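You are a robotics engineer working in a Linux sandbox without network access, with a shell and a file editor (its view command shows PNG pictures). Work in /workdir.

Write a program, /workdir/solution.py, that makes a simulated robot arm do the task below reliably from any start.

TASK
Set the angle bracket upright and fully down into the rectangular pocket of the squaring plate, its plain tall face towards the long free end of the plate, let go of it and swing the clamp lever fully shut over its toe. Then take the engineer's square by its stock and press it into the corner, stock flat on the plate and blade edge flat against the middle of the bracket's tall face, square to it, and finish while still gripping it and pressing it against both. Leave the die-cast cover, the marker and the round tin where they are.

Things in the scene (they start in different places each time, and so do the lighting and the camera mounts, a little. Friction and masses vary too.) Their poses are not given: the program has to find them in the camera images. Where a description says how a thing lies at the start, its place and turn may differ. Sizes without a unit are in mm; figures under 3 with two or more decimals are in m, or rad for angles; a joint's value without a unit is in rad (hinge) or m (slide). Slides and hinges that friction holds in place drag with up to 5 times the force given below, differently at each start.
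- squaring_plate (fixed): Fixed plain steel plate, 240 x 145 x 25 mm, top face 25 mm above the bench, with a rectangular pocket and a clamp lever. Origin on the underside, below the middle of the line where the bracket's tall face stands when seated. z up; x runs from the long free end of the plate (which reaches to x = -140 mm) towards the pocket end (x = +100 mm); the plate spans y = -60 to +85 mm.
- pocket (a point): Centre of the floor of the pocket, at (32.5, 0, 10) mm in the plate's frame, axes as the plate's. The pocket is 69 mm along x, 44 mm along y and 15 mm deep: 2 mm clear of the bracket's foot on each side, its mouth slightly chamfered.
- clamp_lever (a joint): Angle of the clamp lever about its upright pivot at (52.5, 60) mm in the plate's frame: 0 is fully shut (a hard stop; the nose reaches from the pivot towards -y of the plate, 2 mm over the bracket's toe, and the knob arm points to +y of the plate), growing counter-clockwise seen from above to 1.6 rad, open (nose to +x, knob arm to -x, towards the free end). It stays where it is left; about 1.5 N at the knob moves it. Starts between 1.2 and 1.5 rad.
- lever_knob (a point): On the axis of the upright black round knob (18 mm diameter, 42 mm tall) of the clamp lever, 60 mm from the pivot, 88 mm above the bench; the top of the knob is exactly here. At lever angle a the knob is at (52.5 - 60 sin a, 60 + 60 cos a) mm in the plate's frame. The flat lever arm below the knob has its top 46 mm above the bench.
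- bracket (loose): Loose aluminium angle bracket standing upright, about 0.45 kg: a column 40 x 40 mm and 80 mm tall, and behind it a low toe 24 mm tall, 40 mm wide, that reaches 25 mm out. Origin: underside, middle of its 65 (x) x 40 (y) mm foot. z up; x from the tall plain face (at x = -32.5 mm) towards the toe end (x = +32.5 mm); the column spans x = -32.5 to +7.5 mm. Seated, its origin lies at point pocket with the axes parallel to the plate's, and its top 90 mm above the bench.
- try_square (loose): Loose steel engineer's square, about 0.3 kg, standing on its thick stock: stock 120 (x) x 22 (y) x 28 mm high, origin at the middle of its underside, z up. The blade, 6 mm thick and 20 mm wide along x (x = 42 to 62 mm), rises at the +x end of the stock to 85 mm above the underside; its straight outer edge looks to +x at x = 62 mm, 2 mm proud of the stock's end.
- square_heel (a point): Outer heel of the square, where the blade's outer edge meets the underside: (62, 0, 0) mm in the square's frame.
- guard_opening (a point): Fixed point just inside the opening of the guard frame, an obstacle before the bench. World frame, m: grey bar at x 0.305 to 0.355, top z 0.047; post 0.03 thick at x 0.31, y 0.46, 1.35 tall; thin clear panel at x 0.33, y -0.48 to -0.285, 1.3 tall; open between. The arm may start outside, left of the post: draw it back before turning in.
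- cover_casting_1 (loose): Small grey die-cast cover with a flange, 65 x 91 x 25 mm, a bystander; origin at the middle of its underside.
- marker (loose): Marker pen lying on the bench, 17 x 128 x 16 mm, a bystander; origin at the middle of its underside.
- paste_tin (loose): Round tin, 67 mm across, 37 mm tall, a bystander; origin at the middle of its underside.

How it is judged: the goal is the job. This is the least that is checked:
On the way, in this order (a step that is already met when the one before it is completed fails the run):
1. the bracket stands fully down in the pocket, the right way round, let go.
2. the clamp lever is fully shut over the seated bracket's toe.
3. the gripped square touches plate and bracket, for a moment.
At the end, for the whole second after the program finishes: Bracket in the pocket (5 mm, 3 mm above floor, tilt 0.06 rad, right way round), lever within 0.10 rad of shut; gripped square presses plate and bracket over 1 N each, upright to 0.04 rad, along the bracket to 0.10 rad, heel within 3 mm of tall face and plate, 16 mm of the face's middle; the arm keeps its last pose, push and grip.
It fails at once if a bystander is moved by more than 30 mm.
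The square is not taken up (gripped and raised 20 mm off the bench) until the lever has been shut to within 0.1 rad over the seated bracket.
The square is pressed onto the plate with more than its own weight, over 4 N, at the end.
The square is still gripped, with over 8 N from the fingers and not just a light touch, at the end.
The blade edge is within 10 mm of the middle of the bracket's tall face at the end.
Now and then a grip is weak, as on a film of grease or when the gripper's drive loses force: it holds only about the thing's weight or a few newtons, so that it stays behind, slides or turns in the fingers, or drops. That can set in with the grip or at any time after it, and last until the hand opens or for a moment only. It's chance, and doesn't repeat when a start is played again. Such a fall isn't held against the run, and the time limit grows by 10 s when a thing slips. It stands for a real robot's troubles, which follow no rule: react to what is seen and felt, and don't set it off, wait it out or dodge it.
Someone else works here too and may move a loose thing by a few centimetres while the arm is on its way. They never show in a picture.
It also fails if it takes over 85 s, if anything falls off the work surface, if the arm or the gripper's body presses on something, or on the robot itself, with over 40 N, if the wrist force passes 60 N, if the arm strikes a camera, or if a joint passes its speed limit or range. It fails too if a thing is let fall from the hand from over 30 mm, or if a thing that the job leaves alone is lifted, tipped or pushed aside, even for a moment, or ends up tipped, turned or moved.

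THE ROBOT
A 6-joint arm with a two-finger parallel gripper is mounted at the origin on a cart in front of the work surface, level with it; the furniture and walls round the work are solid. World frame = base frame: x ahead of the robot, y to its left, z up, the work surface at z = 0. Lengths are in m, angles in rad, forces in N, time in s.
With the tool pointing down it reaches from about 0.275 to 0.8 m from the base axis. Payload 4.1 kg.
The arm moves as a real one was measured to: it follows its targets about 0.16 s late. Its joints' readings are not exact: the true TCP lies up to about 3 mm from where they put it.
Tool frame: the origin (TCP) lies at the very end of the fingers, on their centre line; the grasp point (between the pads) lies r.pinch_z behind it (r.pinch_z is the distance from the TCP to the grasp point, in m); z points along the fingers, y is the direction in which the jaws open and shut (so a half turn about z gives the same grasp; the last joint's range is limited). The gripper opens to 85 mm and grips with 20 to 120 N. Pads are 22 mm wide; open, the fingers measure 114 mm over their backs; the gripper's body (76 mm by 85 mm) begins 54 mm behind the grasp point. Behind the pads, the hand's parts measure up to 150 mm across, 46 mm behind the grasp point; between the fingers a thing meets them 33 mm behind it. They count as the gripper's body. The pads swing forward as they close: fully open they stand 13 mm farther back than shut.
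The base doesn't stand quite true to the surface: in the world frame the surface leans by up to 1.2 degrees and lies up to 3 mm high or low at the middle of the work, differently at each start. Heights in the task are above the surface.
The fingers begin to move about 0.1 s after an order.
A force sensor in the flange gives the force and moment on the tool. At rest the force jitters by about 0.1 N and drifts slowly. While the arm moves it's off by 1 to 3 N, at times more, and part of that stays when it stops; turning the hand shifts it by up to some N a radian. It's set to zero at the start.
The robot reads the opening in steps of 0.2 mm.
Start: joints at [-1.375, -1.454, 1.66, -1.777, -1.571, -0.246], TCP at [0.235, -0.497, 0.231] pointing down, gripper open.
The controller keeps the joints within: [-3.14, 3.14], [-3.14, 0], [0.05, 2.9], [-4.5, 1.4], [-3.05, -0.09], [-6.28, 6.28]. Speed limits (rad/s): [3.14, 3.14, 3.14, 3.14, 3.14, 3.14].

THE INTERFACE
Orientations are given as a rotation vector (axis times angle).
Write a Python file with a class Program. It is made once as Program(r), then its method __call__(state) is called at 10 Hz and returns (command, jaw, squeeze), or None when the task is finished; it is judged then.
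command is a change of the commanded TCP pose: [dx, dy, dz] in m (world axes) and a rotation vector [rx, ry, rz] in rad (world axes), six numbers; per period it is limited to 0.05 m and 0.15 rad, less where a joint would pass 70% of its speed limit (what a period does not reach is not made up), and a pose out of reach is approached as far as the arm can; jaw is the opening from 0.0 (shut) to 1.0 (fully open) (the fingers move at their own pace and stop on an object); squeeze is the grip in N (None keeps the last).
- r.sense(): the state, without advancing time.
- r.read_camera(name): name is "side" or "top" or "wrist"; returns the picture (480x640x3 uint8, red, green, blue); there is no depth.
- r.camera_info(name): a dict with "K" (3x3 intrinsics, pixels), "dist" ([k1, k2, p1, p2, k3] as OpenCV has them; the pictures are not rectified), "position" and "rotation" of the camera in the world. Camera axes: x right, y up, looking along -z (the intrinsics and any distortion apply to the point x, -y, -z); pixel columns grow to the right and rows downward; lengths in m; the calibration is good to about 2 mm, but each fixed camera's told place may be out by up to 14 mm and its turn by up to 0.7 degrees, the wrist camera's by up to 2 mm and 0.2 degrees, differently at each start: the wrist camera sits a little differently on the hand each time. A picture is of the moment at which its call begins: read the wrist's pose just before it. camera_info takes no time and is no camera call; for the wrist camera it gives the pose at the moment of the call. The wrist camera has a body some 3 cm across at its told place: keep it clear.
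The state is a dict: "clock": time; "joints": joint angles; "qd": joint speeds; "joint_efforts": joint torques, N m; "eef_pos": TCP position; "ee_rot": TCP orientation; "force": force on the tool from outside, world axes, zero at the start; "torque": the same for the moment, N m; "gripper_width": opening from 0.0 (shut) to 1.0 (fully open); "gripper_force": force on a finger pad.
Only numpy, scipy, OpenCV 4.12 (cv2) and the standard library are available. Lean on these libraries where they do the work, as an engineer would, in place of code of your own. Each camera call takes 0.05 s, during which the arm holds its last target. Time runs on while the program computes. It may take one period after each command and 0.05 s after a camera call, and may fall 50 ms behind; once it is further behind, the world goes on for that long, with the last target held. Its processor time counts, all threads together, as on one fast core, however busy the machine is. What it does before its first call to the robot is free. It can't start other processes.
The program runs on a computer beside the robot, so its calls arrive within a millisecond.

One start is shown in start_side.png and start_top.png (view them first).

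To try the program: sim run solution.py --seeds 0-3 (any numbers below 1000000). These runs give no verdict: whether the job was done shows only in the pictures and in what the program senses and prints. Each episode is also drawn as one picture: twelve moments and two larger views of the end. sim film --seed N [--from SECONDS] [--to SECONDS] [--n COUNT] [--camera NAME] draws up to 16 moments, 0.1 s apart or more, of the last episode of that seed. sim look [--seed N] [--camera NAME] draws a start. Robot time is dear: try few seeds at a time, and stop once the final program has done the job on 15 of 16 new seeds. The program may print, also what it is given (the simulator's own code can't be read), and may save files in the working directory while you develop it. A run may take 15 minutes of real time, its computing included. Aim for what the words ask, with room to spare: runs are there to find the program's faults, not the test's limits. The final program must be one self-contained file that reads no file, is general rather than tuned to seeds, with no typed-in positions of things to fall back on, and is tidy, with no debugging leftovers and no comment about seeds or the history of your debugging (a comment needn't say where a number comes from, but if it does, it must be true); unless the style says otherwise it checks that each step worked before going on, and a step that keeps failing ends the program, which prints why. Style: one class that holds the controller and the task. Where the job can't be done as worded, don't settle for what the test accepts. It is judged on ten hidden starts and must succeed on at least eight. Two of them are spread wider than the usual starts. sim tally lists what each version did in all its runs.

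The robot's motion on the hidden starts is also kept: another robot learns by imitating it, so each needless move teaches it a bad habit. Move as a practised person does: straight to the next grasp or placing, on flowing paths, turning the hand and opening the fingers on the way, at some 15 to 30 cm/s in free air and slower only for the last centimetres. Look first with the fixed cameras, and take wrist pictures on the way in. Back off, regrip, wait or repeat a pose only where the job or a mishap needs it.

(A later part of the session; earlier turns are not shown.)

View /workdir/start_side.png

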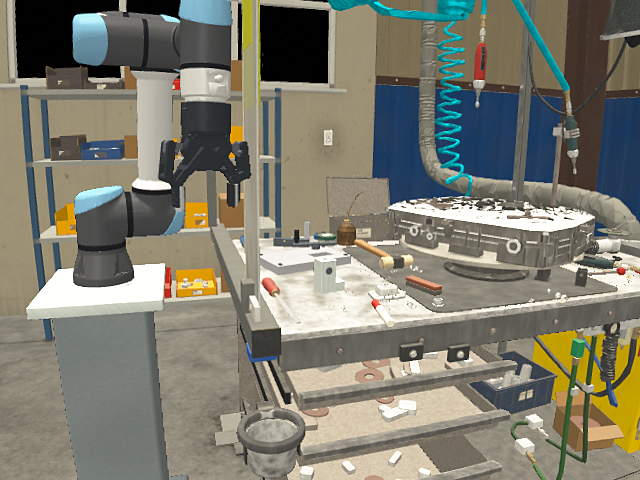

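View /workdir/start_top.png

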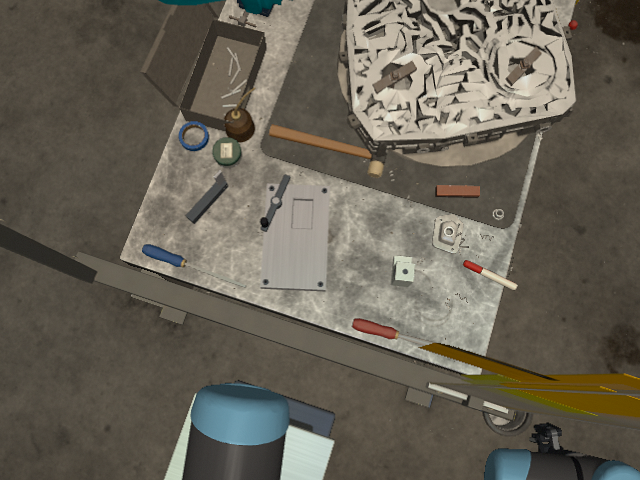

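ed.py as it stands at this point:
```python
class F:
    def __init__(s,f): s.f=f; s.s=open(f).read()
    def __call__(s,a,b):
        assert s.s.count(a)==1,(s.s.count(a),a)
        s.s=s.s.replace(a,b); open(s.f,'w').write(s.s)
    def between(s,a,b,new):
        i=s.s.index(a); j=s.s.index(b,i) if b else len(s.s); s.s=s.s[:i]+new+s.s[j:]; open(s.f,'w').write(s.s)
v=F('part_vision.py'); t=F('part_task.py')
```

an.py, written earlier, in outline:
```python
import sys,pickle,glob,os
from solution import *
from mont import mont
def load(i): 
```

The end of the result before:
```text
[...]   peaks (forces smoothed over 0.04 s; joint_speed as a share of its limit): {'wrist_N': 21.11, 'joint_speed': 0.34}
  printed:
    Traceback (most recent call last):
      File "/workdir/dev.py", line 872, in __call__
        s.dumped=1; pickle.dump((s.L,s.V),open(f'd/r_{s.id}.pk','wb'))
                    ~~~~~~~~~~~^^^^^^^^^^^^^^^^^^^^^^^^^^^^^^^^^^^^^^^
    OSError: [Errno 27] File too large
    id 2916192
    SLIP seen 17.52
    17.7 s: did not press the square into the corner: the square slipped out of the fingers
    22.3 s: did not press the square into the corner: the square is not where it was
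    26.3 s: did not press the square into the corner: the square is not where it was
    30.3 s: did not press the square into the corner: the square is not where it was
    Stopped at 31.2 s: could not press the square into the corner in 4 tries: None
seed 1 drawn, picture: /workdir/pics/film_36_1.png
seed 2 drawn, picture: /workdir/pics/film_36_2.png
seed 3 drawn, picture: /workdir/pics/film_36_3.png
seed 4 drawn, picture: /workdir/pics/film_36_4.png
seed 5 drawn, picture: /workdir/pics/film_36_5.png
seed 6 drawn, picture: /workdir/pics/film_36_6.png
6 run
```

```bash
cd /workdir; python3 - <<'E'
from ed import *
d=F('part_dev.py')
d("s.dumped=1; pickle.dump((s.L,s.V),","s.dumped=1; pickle.dump((s.L,[dict(v,im=cv2.imencode('.jpg',v['im'],[1,94,cv2.IMWRITE_JPEG_SAMPLING_FACTOR,0x111111])[1]) for v in s.V]),")
a=F('an.py')
a("    return pickle.load(open(f,'rb'))","    L,V=pickle.load(open(f,'rb'))\n    for v in V:\n        if v['im'].ndim<3: v['im']=cv2.imdecode(v['im'],1)\n    return L,V")
E
ls -la d/r_*; sim film --seed 2 --from 21 --to 36 --n 16 --camera wrist;  sim film --seed 6 --from 16.5 --to 19.5 --n 16 --camera wrist
```

```text
-rw-r--r-- 1 agent agent 67108864 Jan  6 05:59 d/r_2680513.pk
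-rw-r--r-- 1 agent agent 67108864 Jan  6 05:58 d/r_2683675.pk
-rw-r--r-- 1 agent agent 67108864 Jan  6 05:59 d/r_2765182.pk
-rw-r--r-- 1 agent agent 67108864 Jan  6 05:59 d/r_2916192.pk
-rw-r--r-- 1 agent agent 63907025 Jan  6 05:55 d/r_2987040.pk
-rw-r--r-- 1 agent agent 67108864 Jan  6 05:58 d/r_3074582.pk
-rw-r--r-- 1 agent agent 67108864 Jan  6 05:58 d/r_3105201.pk
picture: /workdir/pics/part_0_2.png
picture: /workdir/pics/part_1_6.png
```

View /workdir/pics/part_0_2.png

View /workdir/pics/part_1_6.png

```bash
cd /workdir; cat > salv.py <<'E'
# recover what is readable from a truncated dump
import pickle,sys,cv2
for i in sys.argv[1:]:
    u=pickle._Unpickler(open(f'd/r_{i}.pk','rb'))
    try: u.load()
    except Exception as e: pass
    ds=[x for x in u.memo.values() if isinstance(x,dict)]
    L=[d for d in ds if 'where' in d]; V=[d for d in ds if 'fits' in d and 'im' in d]
    print(i,len(L),len(V),V[-1]['st']['clock'])
    pickle.dump((L,V),open(f'd/r_{i}.pk','wb'))
E
python3 salv.py 2680513 2683675 2765182 2916192 3074582 3105201; python3 an.py log 2765182 21 25; python3 an.py log 2916192 16.5 19;python3 an.py fits 2916192 16.5 19; python3 an.py fits 2765182 21 25
```

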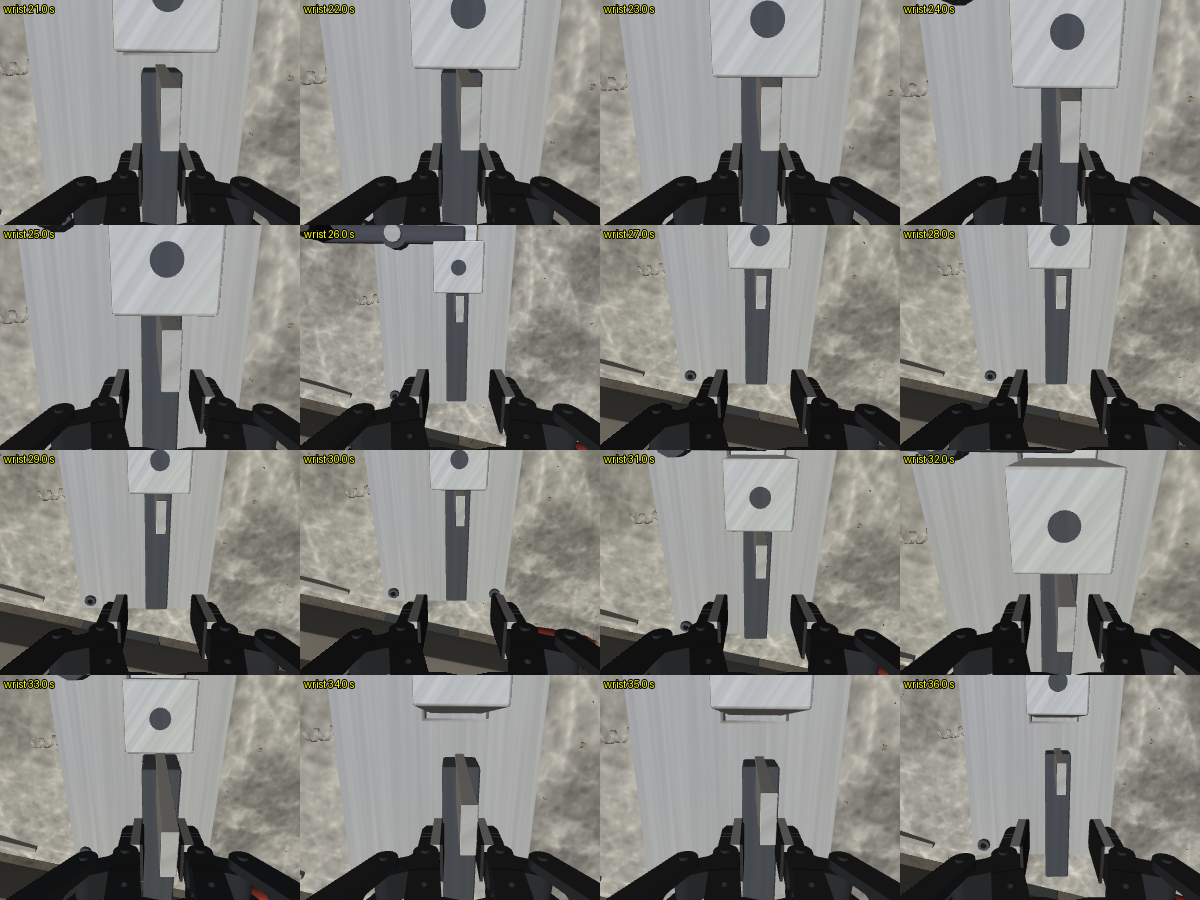

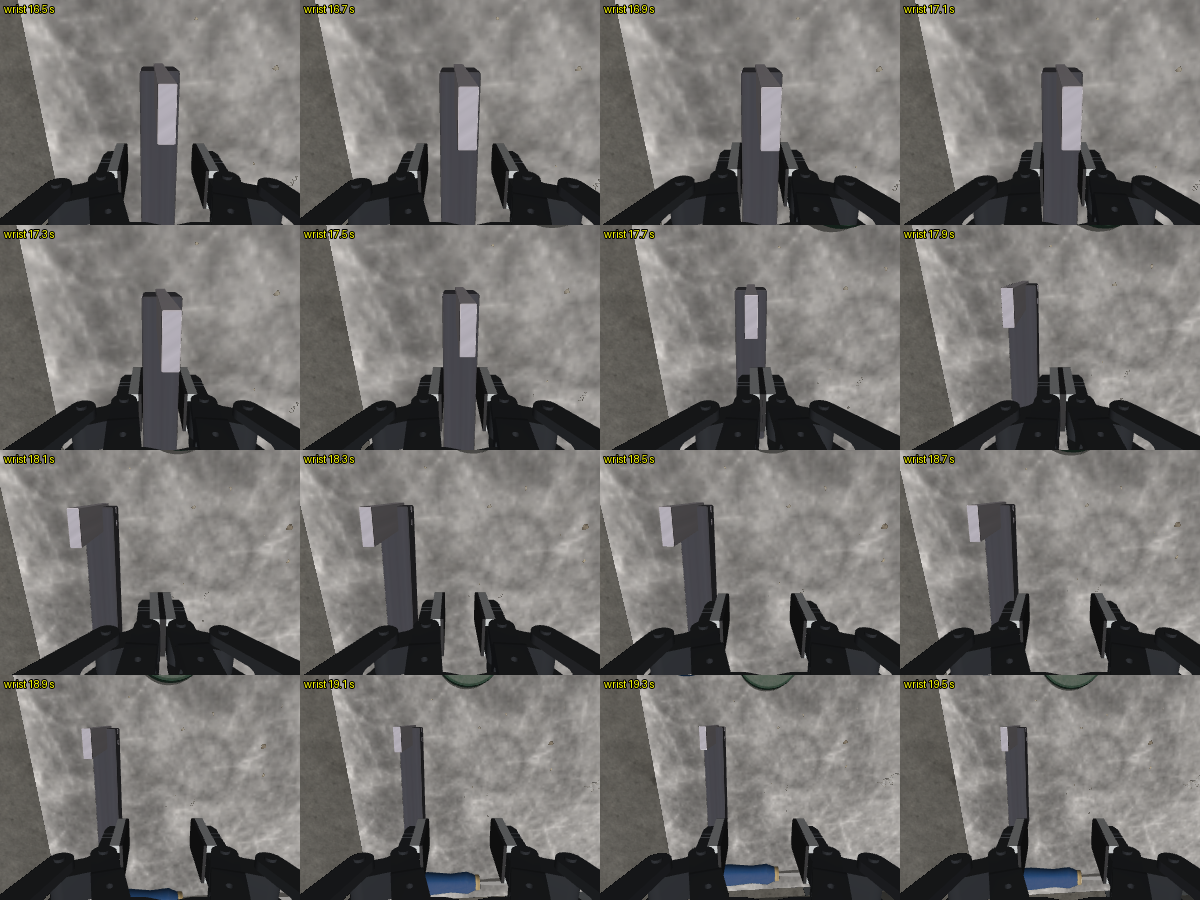

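```text
2680513 227 72 25.375
2683675 212 72 24.2833
2765182 338 72 24.6833
2916192 255 72 28.7833
3074582 223 72 25.025
3105201 222 72 24.9167
21.08 press_square/press_into_corner/feel    [501.6  18.3  33.7] [ 2.9  0.7 -2.4] F [ 0.1  2.2 -2.9] w21.0 g44 cpu0
21.18 press_square/press_into_corner/feel    [503.0  18.7  32.5] [ 1.5  0.3 -1.8] F [-1.0  1.6 -2.6] w21.0 g44 cpu24
21.33 press_square/press_into_corner/feel    [504.1  19.0  31.3] [ 0.5  0.1 -1.3] F [-0.7  1.7 -2.4] w21.0 g44 cpu1
21.43 press_square/press_into_corner/hold    [504.3  19.0  30.8] [0.6 0.2 0.0] F [-1.3  1.3  2.5] w21.0 g43 cpu25
21.58 press_square/press_into_corner/hold    [504.7  19.0  30.5] [0.8 0.3 0.4] F [-2.2  1.3  4.6] w21.0 g44 cpu1
21.68 press_square/press_into_corner/hold    [504.8  19.1  30.5] [1.3 0.4 0.3] F [-0.8  1.1 -1.1] w21.0 g43 cpu29
21.83 press_square/press_into_corner/hold    [505.2  19.3  30.6] [1.4 0.3 0.2] F [-0.1  0.9 -2.7] w21.0 g43 cpu1
21.93 press_square/press_into_corner/hold    [505.6  19.4  30.7] [1.6 0.3 0.2] F [-0.2  0.6 -2.5] w21.0 g43 cpu28
22.08 press_square/press_into_corner/hold    [506.3  19.6  30.7] [1.5 0.3 0.2] F [ 0.0  0.6 -2.6] w21.0 g43 cpu0
22.18 press_square/press_into_corner/hold    [506.8  19.7  30.7] [1.6 0.3 0.2] F [-0.5  1.2 -2.2] w21.0 g43 cpu22
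22.33 press_square/press_into_corner/hold    [507.5  19.9  30.7] [1.5 0.3 0.2] F [-0.2  1.0 -2.1] w21.0 g43 cpu2
22.43 press_square/press_into_corner/hold    [508.0  20.0  30.7] [1.6 0.3 0.2] F [-0.5  0.6 -2.2] w21.0 g43 cpu20
22.58 press_square/press_into_corner/hold    [508.7  20.2  30.7] [1.5 0.3 0.1] F [-0.4  0.2 -2.4] w21.0 g43 cpu0
22.68 press_square/press_into_corner/hold    [509.1  20.3  30.6] [1.6 0.4 0.2] F [-2.1  0.3 -1.1] w21.0 g43 cpu27
22.83 press_square/press_into_corner/hold    [509.8  20.5  30.6] [1.5 0.3 0.2] F [-2.2  0.4 -1.4] w21.0 g43 cpu0
22.93 press_square/press_into_corner/hold    [510.2  20.6  30.6] [1.6 0.4 0.2] F [-1.7  0.2 -1.1] w21.0 g43 cpu24
23.08 press_square/press_into_corner/hold    [510.9  20.8  30.7] [1.5 0.3 0.2] F [-1.8  0.7 -1.0] w21.0 g43 cpu0
23.18 press_square/press_into_corner/hold    [511.3  20.9  30.6] [1.7 0.4 0.2] F [-4.3  0.2  1.7] w21.0 g43 cpu20
23.33 press_square/press_into_corner/hold    [512.0  21.1  30.6] [1.6 0.4 0.2] F [-4.6  0.6  1.5] w21.0 g43 cpu0
23.43 press_square/press_into_corner/hold    [512.4  21.2  30.6] [1.8 0.4 0.2] F [-4.8  0.4  1.1] w21.0 g43 cpu21
23.58 press_square/press_into_corner/hold    [513.1  21.4  30.7] [1.7 0.3 0.2] F [-4.8  0.2  1.3] w21.0 g43 cpu0
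23.68 press_square/press_into_corner/hold    [513.6  21.5  30.7] [1.8 0.4 0.2] F [-4.7  0.6  1.2] w21.0 g43 cpu22
23.83 press_square/press_into_corner/hold    [514.2  21.7  30.7] [1.7 0.3 0.2] F [-4.9  0.4  1.4] w21.0 g43 cpu0
23.93 recover/hold                           [514.7  21.9  30.7] [1.2 0.2 0.2] F [-5.2  0.5  1.2] w21.0 g43 cpu19
24.08 recover/hold                           [515.3  22.0  30.7] [0.6 0.0 0.2] F [-4.6  1.0  1.5] w21.0 g43 cpu0
24.18 recover/hold                           [515.5  22.1  30.7] [ 0.4 -0.0  0.2] F [-4.2  1.3  1.3] w21.0 g43 cpu15
24.33 recover/feel                           [515.5  22.1  30.7] [ 0.4 -0.0 -0.1] F [-4.4  1.1  1.4] w21.0 g43 cpu0
24.43 recover/feel                           [515.5  22.1  30.7] [ 0.4 -0.0 -1.1] F [-4.6  1.2  2.2] w21.0 g43 cpu15
24.58 recover/feel                           [515.7  22.1  30.6] [ 0.2 -0.1 -2.6] F [-3.5  1.7  4.7] w21.0 g44 cpu0
24.68 recover/hold                           [516.0  22.2  30.1] [0.0 0.0 0.0] F [-1.5  2.3  5.5] w21.0 g44 cpu18
24.83 recover/hold                           [516.1  22.2  28.9] [-0.1 -0.0  1.2] F [-0.9  2.2  4.8] w21.0 g46 cpu0
24.93 recover/hold                           [516.0  22.1  29.3] [0.1 0.0 0.7] F [-0.5  0.9  0.6] w34.2 g0 cpu2
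16.52 press_square/pick/hold                 [549.4 348.4  15.2] [ 0.2  0.0 -4.0] F [-2.8 -0.4  0.5] w42.0 g0 cpu0
16.62 press_square/pick/hold                 [549.5 348.4  13.1] [ 0.1  0.0 -1.8] F [-3.0 -0.7 -0.6] w42.0 g0 cpu24
16.77 press_square/pick/hold                 [549.5 348.4  11.5] [ 0.0  0.0 -0.3] F [-2.7 -1.1 -0.3] w42.0 g0 cpu0
16.87 press_square/pick/hold                 [549.6 348.4  11.3] [ 0.0  0.0 -0.1] F [-3.0 -1.0  0.3] w28.8 g0 cpu1
16.97 press_square/pick/hold                 [549.8 348.5  11.6] [-0.2 -0.1 -0.4] F [-3.4 -0.6  4.4] w20.1 g83 cpu0
17.07 press_square/carry/follow              [549.8 348.5  11.6] [-0.2 -0.1  1.3] F [-3.3 -0.7  4.3] w20.1 g83 cpu6
17.17 press_square/carry/follow              [549.8 348.5  11.7] [-0.2 -0.1  7.9] F [-2.7 -0.1  0.1] w20.1 g82 cpu2
17.27 press_square/carry/follow              [549.4 348.3  12.5] [ 0.2  0.1 20.3] F [-3.8  0.1 -2.3] w21.5 g19 cpu22
17.42 press_square/carry/follow              [549.4 348.3  18.8] [-0.5 -3.9 29.2] F [-3.5  0.6 -2.8] w21.5 g16 cpu2
17.52 press_square/carry/follow              [549.3 348.0  27.9] [ -2.7 -15.7  30.2] F [-2.3  0.6 -2.1] w21.5 g9 cpu19
17.67 recover/hold                           [549.0 344.3  44.4] [ -5.2 -28.3  17.1] F [-3.8  1.2 -1.4] w1.2 g0 cpu1
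17.77 recover/hold                           [547.5 336.1  53.0] [ -5.9 -32.4   8.7] F [-2.4  1.4  1.2] w0.0 g0 cpu18
17.92 recover/hold                           [544.7 319.6  60.1] [ -3.8 -19.9   1.6] F [-3.1 -1.3  1.0] w0.0 g0 cpu0
18.02 recover/hold                           [542.8 309.8  61.2] [ -2.0 -10.2   0.4] F [-4.2 -0.4 -0.1] w0.0 g0 cpu22
18.17 recover/hold                           [541.3 301.7  61.7] [-0.5 -2.0  0.0] F [-3.8 -1.3  0.4] w0.0 g0 cpu0
18.27 recover/hold                           [541.0 300.2  61.7] [-0.2 -0.6 -0.0] F [-3.4 -0.3  0.6] w13.2 g0 cpu1
18.37 recover/follow                         [540.9 299.8  61.7] [-0.0 -0.2  2.7] F [-3.8  0.0  1.0] w28.1 g0 cpu0
18.47 recover/follow                         [540.8 299.7  61.9] [ 0.0 -0.0 10.5] F [-3.5  0.2  0.5] w39.9 g0 cpu1
18.57 recover/follow                         [540.7 299.7  63.8] [ 0.1  0.0 21.8] F [-3.1  0.1 -0.4] w40.1 g0 cpu0
18.67 recover/follow                         [540.7 299.6  69.7] [ 0.1  0.0 32.0] F [-3.2 -1.0 -0.7] w40.1 g0 cpu1
18.77 recover/follow                         [540.8 299.7  80.2] [ 0.0  0.0 37.4] F [-3.5 -0.1 -0.6] w40.1 g0 cpu1
18.87 recover/follow                         [541.0 299.7  94.3] [-0.1 -0.0 39.4] F [-4.3  0.0 -1.1] w40.1 g0 cpu2
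18.97 recover/follow                         [541.0 299.7 109.7] [-0.2 -0.1 37.7] F [-3.8 -0.7  0.5] w40.1 g0 cpu0
16.62 square        q0.67 n82 [545.7 348.8   4.9   0.1   1.4  -4.7]
17.27 held square   q0.62 n68 [-3.7 -1.1 -7.4 -0.0  0.2  0.0]
17.52 held square   q0.60 n71 [ -3.3  -0.9 -20.4  -0.0   0.3   0.1]
17.77 held square   q0.16 n69 [ -2.3  -1.8 -21.0  -0.1  -0.1  -0.1]
18.02 held square   q0.06 n69 [ -2.6  -1.7 -18.8   0.0  -1.7  -0.0]
21.18 held square   q0.63 n68 [-3.8 -0.8 -7.1 -0.1  0.1 -0.0]
21.43 held square   q0.63 n68 [-4.0 -0.8 -7.2 -0.1  0.4 -0.0]
21.68 held square   q0.64 n68 [-4.2 -0.8 -7.0 -0.1  0.4 -0.1]
21.93 held square   q0.54 n68 [-4.7 -0.9 -6.4 -0.1  0.9 -0.1]
22.18 held square   q0.49 n68 [-5.8 -0.9 -4.7 -0.1  1.9  0.0]
22.43 held square   q0.42 n68 [-7.2 -0.9 -5.5 -0.0  2.4  0.0]
22.68 held square   q0.42 n68 [-8.9 -0.9 -5.1 -0.0  3.5  0.0]
22.93 held square   q0.40 n68 [-9.1 -0.8 -5.1 -0.0  3.6  0.0]
23.18 held square   q0.41 n68 [-9.2 -0.9 -5.1 -0.0  3.6  0.0]
23.43 held square   q0.40 n66 [-10.3  -0.9  -5.0  -0.0   3.5   0.0]
23.68 held square   q0.70 n61 [-15.5  -0.8   0.5  -0.1   8.9  -0.0]
23.93 held square   q0.67 n61 [-17.3  -0.8   2.5   0.0   9.7  -0.0]
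24.18 held square   q0.73 n61 [-18.7  -0.8   2.2  -0.1  10.3  -0.0]
24.43 held square   q0.72 n61 [-18.9  -0.8   2.1  -0.1  10.3  -0.0]
24.68 held square   q0.70 n59 [-19.5  -0.8   3.6  -0.0  10.7  -0.0]
```

```bash
cd /workdir; python3 -c "
from an import *
for i in '2680513 2683675 2765182 2916192 3074582 3105201'.split():
    L,V=load(i); print(i,' '.join(f\"{l['st']['gripper_force']:.0f}\" for l in L if l['st']['gripper_force']>0))
"; python3 an.py log 2765182 17.5 19.5;  python3 an.py log 3074582 16 26 | awk 'NR%2'; python3 an.py fits 3074582 16 26 | grep square; python3 an.py pics 3074582 16 22 9
```

View /workdir/m.png

```text
2680513 83 83 83 83 83 83 83 83 83 82 82 83 82 82 82 82 82 82 82 82 82 82 82 82 82 82 82 82 82 82 82 82 83 84 2 2 2 2 1 1 1 1 1 1 1 1 1 1 1 1 4 8 9 0 82 82 82 81 81 81 81 81 81 81 81 81 81 81 81 81 81 81 81 81 81 81 81 81 81 81 81 81 81 81 81 81 81 81 82 83 82 82 82 82 82 82 82 82 82 82 82 82 83 84 84 84 84 84 83 83 83 83 83 83 83 83 83 83 83 83 83 83 83 83 83
2683675 82 82 82 82 82 82 82 82 82 82 82 82 82 81 81 81 81 81 81 81 81 81 81 81 81 81 81 81 81 81 81 81 81 82 83 3 3 3 3 2 2 2 2 2 2 2 2 2 2 2 2 6 10 11 1 82 82 81 81 81 81 81 81 81 81 81 81 81 81 81 81 81 81 81 81 81 81 81 81 81 81 81 81 81 82 82 82 81 81 81 81 81 81 81 81 81 81 81 82 83 84 83 83 83 83 83 83 83 83 83 83 83 83 83 83 83 83
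2765182 82 82 82 81 81 81 81 81 81 81 81 81 81 81 81 81 81 81 81 81 81 81 81 81 81 81 81 81 81 81 81 81 81 81 82 82 2 2 2 2 1 1 1 1 1 1 1 1 1 1 1 1 6 7 83 83 82 82 82 82 82 82 82 82 82 82 82 82 82 82 82 82 82 65 44 44 44 44 44 44 44 44 44 43 44 43 43 43 43 43 43 43 43 43 43 43 43 43 43 43 43 43 43 43 43 43 43 43 44 44 46 80 80 79 79 79 79 79 79 79 79 79 79 79 79 80 81 81 80 80 80 80 80 81 82 84 81 81 27 12 10 8 4
2916192 81 81 81 81 81 81 81 81 81 81 81 81 81 81 81 81 81 81 81 81 81 81 81 81 81 81 81 81 81 82 82 4 4 4 4 3 3 3 3 3 2 2 2 2 2 2 2 2 3 7 8 1 83 83 82 19 16 9
3074582 82 82 82 81 81 81 81 81 81 81 81 81 81 81 81 81 81 81 81 81 81 81 81 81 81 81 81 81 81 81 81 81 81 81 81 81 82 83 3 3 3 3 3 2 2 2 2 2 2 2 2 2 2 3 7 8 0 73 73 73 72 72 72 72 72 72 72 72 72 72 72 72 72 72 72 72 72 72 72 72 72 72 72 72 72 72 72 72 75 75 73 73 72 72 72 72 72 72 72 73 73 74 74 74 74 74 74 74 74 74 74 74 74 74 74 74 74 74 74 74 74 74
3105201 82 82 82 81 81 81 81 81 81 81 81 81 81 81 81 81 81 81 81 81 81 81 81 81 81 81 81 81 81 81 81 81 81 81 81 81 81 82 83 3 3 3 3 3 3 2 2 2 2 2 2 2 2 2 5 9 10 0 83 83 82 82 82 82 82 82 82 82 82 82 82 82 82 82 82 82 82 82 82 82 82 82 82 82 82 82 82 83 83 83 82 82 82 82 82 82 82 82 82 82 82 83 83 83 83 83 83 83 83 83 83 83 83 83 83 83 83 83 83 83 83
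17.53 press_square/pick/hold                 [ 602.9 -130.2    4.5] [ 0.1 -0.0 -0.8] F [ 0.5  0.9 -0.5] w42.0 g0 cpu23
17.68 press_square/pick/hold                 [ 602.9 -130.2    3.8] [ 0.0  0.0 -0.1] F [ 0.2  0.5 -0.5] w42.0 g0 cpu0
17.78 press_square/pick/hold                 [ 603.0 -130.2    3.7] [ 0.0  0.0 -0.0] F [ 0.1  0.5 -0.3] w28.8 g0 cpu1
17.88 press_square/pick/hold                 [ 603.2 -130.3    4.0] [-0.2  0.1 -0.3] F [0.3 0.1 3.5] w20.3 g83 cpu0
17.98 press_square/carry/follow              [ 603.2 -130.3    4.0] [-0.2  0.1  1.4] F [0.1 0.3 3.4] w20.3 g83 cpu3
18.08 press_square/carry/follow              [ 603.1 -130.3    4.1] [-0.1  0.1  8.0] F [ 0.9  0.3 -0.4] w20.3 g82 cpu2
18.18 press_square/carry/follow              [ 602.7 -130.1    5.0] [ 0.3 -0.1 20.4] F [ 0.8  0.6 -3.2] w20.3 g82 cpu26
18.33 press_square/carry/follow              [ 602.7 -130.1   11.2] [ 0.3 -0.1 32.5] F [ 0.5  0.9 -4.0] w20.3 g82 cpu2
18.43 press_square/carry/follow              [ 602.6 -130.1   20.5] [ 0.3 -0.1 43.2] F [ 0.4  1.4 -2.9] w20.3 g82 cpu35
18.58 press_square/carry/follow              [ 602.9 -130.2   39.9] [-0.2  0.3 43.4] F [-0.1  1.9 -4.2] w20.3 g82 cpu0
18.68 press_square/carry/follow              [ 602.9 -130.1   55.1] [-3.3  4.2 44.2] F [ 1.4  0.8 -2.7] w20.3 g82 cpu31
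18.83 press_square/carry/follow              [ 602.6 -129.7   78.4] [-11.4  14.2  30.2] F [ 1.5  0.9 -3.5] w20.3 g82 cpu0
18.93 press_square/carry/follow              [ 600.2 -126.7   91.5] [-22.2  27.9  20.2] F [ 1.1  0.3 -2.3] w20.3 g82 cpu27
19.08 press_square/carry/follow              [ 592.3 -116.8  105.4] [-30.0  37.4   6.3] F [ 0.8 -1.0 -3.6] w20.3 g82 cpu0
19.18 press_square/carry/follow              [ 582.8 -104.8  109.3] [-36.0  45.0   2.3] F [ 1.0 -0.5 -2.5] w20.3 g82 cpu82
19.33 press_square/carry/follow              [565.7 -83.2 111.2] [-34.5  42.9   0.4] F [ 0.2 -0.5 -3.1] w20.3 g82 cpu0
19.43 press_square/carry/follow              [553.3 -67.7 111.5] [-37.8  47.1   0.2] F [-0.0  1.7 -4.8] w20.3 g82 cpu77
16.02 press_square/pick/follow               [ 552.0 -143.2  139.9] [-25.6 -70.0   9.2] F [ 0.6 -0.9 -1.2] w42.0 g0 cpu0
16.27 press_square/pick/follow               [ 529.5 -206.7  148.1] [-18.5 -63.8   6.6] F [2.1 0.5 0.9] w42.0 g0 cpu1
16.52 press_square/pick/follow               [ 513.4 -263.5  153.7] [ -8.3 -39.0 -11.2] F [ 3.0 -0.5  0.8] w42.0 g0 cpu1
16.77 press_square/pick/follow               [ 505.9 -298.4  143.7] [ -1.0  -6.7 -26.1] F [ 2.0 -0.8  1.6] w42.0 g0 cpu0
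17.02 press_square/pick/follow               [ 505.0 -304.8  120.3] [  0.4  -0.4 -29.3] F [3.8 0.3 1.6] w42.0 g0 cpu0
17.27 press_square/pick/follow               [ 505.4 -305.2   93.9] [  0.1  -0.0 -34.6] F [ 2.5 -0.8  1.5] w42.0 g0 cpu0
17.52 press_square/pick/follow               [ 505.6 -305.2   62.9] [  0.1  -0.0 -28.1] F [1.8 1.4 1.2] w42.0 g0 cpu2
17.77 press_square/pick/follow               [ 505.6 -305.2   37.7] [  0.1  -0.1 -15.5] F [ 3.8 -0.3  1.1] w42.0 g0 cpu0
18.02 press_square/pick/hold                 [ 505.7 -305.3   23.7] [ 0.1 -0.1 -6.4] F [ 2.5 -0.6  1.4] w42.0 g0 cpu0
18.27 press_square/pick/hold                 [ 505.7 -305.4   17.9] [ 0.0 -0.0 -0.8] F [ 2.5 -0.6  0.5] w42.0 g0 cpu0
18.48 press_square/pick/hold                 [ 505.8 -305.4   17.2] [ 0.0  0.0 -0.1] F [ 2.9 -0.5  0.8] w28.8 g0 cpu0
18.68 press_square/carry/follow              [ 506.1 -305.7   17.8] [-0.3  0.4  1.0] F [ 2.0 -0.4  8.5] w22.6 g73 cpu7
18.93 press_square/carry/follow              [ 505.6 -305.2   18.7] [ 0.2 -0.2 20.1] F [ 2.4 -0.3 -3.2] w22.4 g72 cpu1
19.18 press_square/carry/follow              [ 505.6 -305.2   36.4] [ 0.2 -0.2 40.8] F [ 3.1  0.8 -4.8] w22.4 g72 cpu0
19.43 press_square/carry/follow              [ 505.9 -305.2   72.4] [-0.8  8.4 37.9] F [ 1.2 -0.8 -4.4] w22.4 g72 cpu0
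19.68 press_square/carry/follow              [ 505.3 -297.2  105.8] [-3.1 38.0 14.2] F [ 3.3 -2.0 -1.4] w22.4 g72 cpu2
19.93 press_square/carry/follow              [ 502.6 -263.2  118.6] [-4.3 53.9  1.5] F [ 3.3 -1.0 -2.6] w22.4 g72 cpu0
20.18 press_square/carry/follow              [ 498.8 -214.8  119.8] [-4.5 55.3  0.3] F [ 3.3 -1.4 -1.8] w22.4 g72 cpu1
20.43 press_square/carry/follow              [ 495.0 -165.0  119.8] [-4.5 55.4  0.3] F [ 4.1 -2.7 -3.5] w22.4 g72 cpu0
20.68 press_square/carry/follow              [ 491.1 -115.2  119.8] [-4.5 55.4  0.3] F [ 1.7 -2.1 -2.3] w22.4 g72 cpu1
20.93 press_square/carry/follow              [487.2 -65.8 119.6] [-3.3 39.7 -9.6] F [ 1.9 -2.1 -3.8] w22.4 g72 cpu0
21.18 press_square/carry/follow              [484.3 -30.4 110.6] [ -0.8   9.1 -28.7] F [ 2.6  0.4 -2.2] w22.4 g72 cpu0
21.43 press_square/follow                    [483.4 -21.9  84.9] [  2.6   0.2 -25.0] F [ 3.0 -0.1 -3.0] w22.4 g72 cpu0
21.68 press_square/follow                    [485.6 -21.6  62.3] [  8.0  -1.1 -11.7] F [ 2.7 -0.2 -2.7] w22.4 g72 cpu0
21.93 press_square/press_into_corner/feel    [492.5 -22.4  51.5] [ 7.0 -1.0 -6.2] F [ 1.6 -0.6 -2.7] w22.4 g72 cpu0
22.18 press_square/press_into_corner/feel    [498.5 -23.3  45.8] [ 2.4 -0.4 -2.7] F [ 3.0 -0.7 -3.6] w22.4 g72 cpu0
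22.43 press_square/press_into_corner/hold    [501.1 -23.8  44.0] [ 0.6 -0.1  0.1] F [-0.2  0.8 16.4] w22.4 g75 cpu0
22.68 press_square/press_into_corner/hold    [501.8 -24.0  44.2] [ 1.1 -0.1  0.0] F [ 1.3 -0.6  4.8] w22.4 g73 cpu1
22.93 press_square/press_into_corner/hold    [502.8 -24.0  44.3] [ 1.3 -0.2 -0.0] F [ 2.0 -0.8  1.4] w22.4 g72 cpu0
23.18 press_square/press_into_corner/hold    [504.0 -24.2  44.3] [ 1.4 -0.2 -0.0] F [ 1.9 -0.6  1.2] w22.4 g72 cpu0
23.43 press_square/press_into_corner/hold    [505.1 -24.3  44.3] [ 1.4 -0.2  0.0] F [ 0.8 -0.7  1.9] w22.4 g72 cpu0
23.68 press_square/press_into_corner/hold    [506.2 -24.5  44.3] [ 1.4 -0.2  0.0] F [ 0.6 -0.9  1.0] w22.4 g72 cpu0
23.93 press_square/press_into_corner/hold    [506.9 -24.6  44.2] [ 1.4 -0.2  0.1] F [-8.9  0.6  8.1] w22.4 g73 cpu1
24.18 press_square/press_into_corner/hold    [507.1 -24.6  44.2] [ 1.1 -0.2  0.1] F [-15.5   1.3  13.2] w22.4 g74 cpu0
24.43 press_square/press_into_corner/hold    [507.1 -24.6  44.2] [ 1.0 -0.2  0.1] F [-14.7   1.2  12.5] w22.4 g74 cpu0
24.68 press_square/press_into_corner/hold    [507.0 -24.6  44.2] [ 1.0 -0.2  0.1] F [-13.7   1.1  11.8] w22.4 g74 cpu0
24.93 press_square/press_into_corner/hold    [507.0 -24.6  44.2] [ 0.9 -0.1  0.1] F [-12.8   0.9  11.4] w22.4 g74 cpu0
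25.18 press_square/press_into_corner/hold    [507.0 -24.6  44.2] [ 0.9 -0.1  0.1] F [-12.0   0.7  11.0] w22.4 g74 cpu0
25.43 press_square/press_into_corner/hold    [507.0 -24.6  44.2] [ 0.8 -0.1  0.0] F [-11.8   0.7  10.7] w22.4 g74 cpu0
25.68 press_square/press_into_corner/hold    [507.0 -24.6  44.2] [ 0.8 -0.1  0.0] F [-11.1   0.6  10.8] w22.4 g74 cpu1
25.93 press_square/press_into_corner/hold    [507.0 -24.6  44.1] [ 0.7 -0.1 -0.0] F [-10.7   0.5  11.2] w22.4 g74 cpu0
16.12 square        q0.83 n90 [ 500.0 -303.4    0.9   -0.4    0.5  -20.9]
16.38 square        q0.80 n105 [ 500.7 -303.7    1.1   -0.5    0.6  -21.0]
16.62 square        q0.75 n102 [ 501.3 -303.8    1.2   -0.5    0.6  -21.0]
16.88 square        q0.72 n96 [ 501.6 -303.8    1.4   -0.5    0.7  -21.1]
17.12 square        q0.70 n92 [ 501.7 -303.8    1.5   -0.4    0.7  -21.1]
17.38 square        q0.68 n90 [ 501.7 -303.9    1.6   -0.4    0.8  -21.1]
17.62 square        q0.67 n100 [ 501.8 -304.0    1.6   -0.4    0.8  -21.1]
17.88 square        q0.62 n100 [ 501.8 -304.2    1.6   -0.5    0.8  -21.1]
18.12 square        q0.59 n96 [ 501.9 -304.1    1.9   -0.5    0.8  -21.2]
18.77 held square   q0.29 n76 [ -3.1   3.7 -14.5   0.4  -0.2   0.1]
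19.02 held square   q0.26 n76 [ -2.6   3.8 -14.2   0.4  -4.7   0.1]
19.27 held square   q0.27 n76 [ -2.5   3.9 -14.4   0.5  -5.6   0.1]
19.52 held square   q0.28 n75 [ -2.6   3.8 -15.1   0.4  -3.0   0.1]
19.77 held square   q0.31 n74 [ -3.0   3.7 -14.7   0.3  -1.5   0.1]
20.02 held square   q0.44 n75 [ -4.2   4.0 -15.6   0.5   3.8   0.1]
20.27 held square   q0.26 n75 [ -3.0   3.6 -13.4   0.3   0.7   0.1]
20.52 held square   q0.15 n75 [ -3.2   2.8 -12.4   0.5   2.6  -0.0]
20.77 held square   q0.08 n68 [ -2.8  -0.7 -12.4   0.5  -5.0   0.1]
21.02 held square   q0.13 n68 [ -2.9  -0.4 -11.9   0.5  -4.7   0.0]
21.27 held square   q0.10 n68 [ -3.0  -0.8 -12.4   0.5  -4.8   0.1]
21.52 held square   q0.15 n66 [-2.7 -0.3 -9.9  0.6 -4.6  0.0]
21.77 held square   q0.12 n69 [ -2.9  -0.7 -11.9   0.5  -4.7   0.1]
22.02 held square   q0.13 n68 [ -2.9  -0.5 -12.8   0.5  -4.8   0.0]
22.27 held square   q0.14 n72 [ -5.4  -0.5 -11.9   0.5  -0.3   0.1]
22.52 held square   q0.07 n69 [-7.2  1.3 -9.2  0.6 -7.8  0.1]
22.77 held square   q0.08 n68 [ -9.4   0.0 -12.5   0.6  -0.6   0.1]
23.02 held square   q0.07 n72 [ -6.8  -0.7 -15.6   0.5  -2.7  -0.0]
23.27 held square   q0.06 n71 [ -8.7  -0.3 -15.1   0.5  -1.9  -0.0]
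23.52 held square   q0.03 n69 [ -6.6   0.6 -15.3   0.5  -5.8   0.0]
23.77 held square   q0.03 n69 [ -6.8   0.2 -15.5   0.5  -5.7   0.0]
24.02 held square   q0.07 n69 [ -9.9  -0.2 -15.3   0.5  -1.1  -0.0]
24.27 held square   q0.07 n69 [-10.0  -0.1 -15.7   0.5  -1.2  -0.0]
24.52 held square   q0.08 n69 [-10.0  -0.2 -15.0   0.5  -1.0  -0.0]
24.77 held square   q0.07 n71 [ -9.9  -0.3 -15.4   0.5  -1.1  -0.0]
25.02 held square   q0.07 n71 [ -9.9  -0.4 -15.2   0.5  -1.0  -0.0]
```

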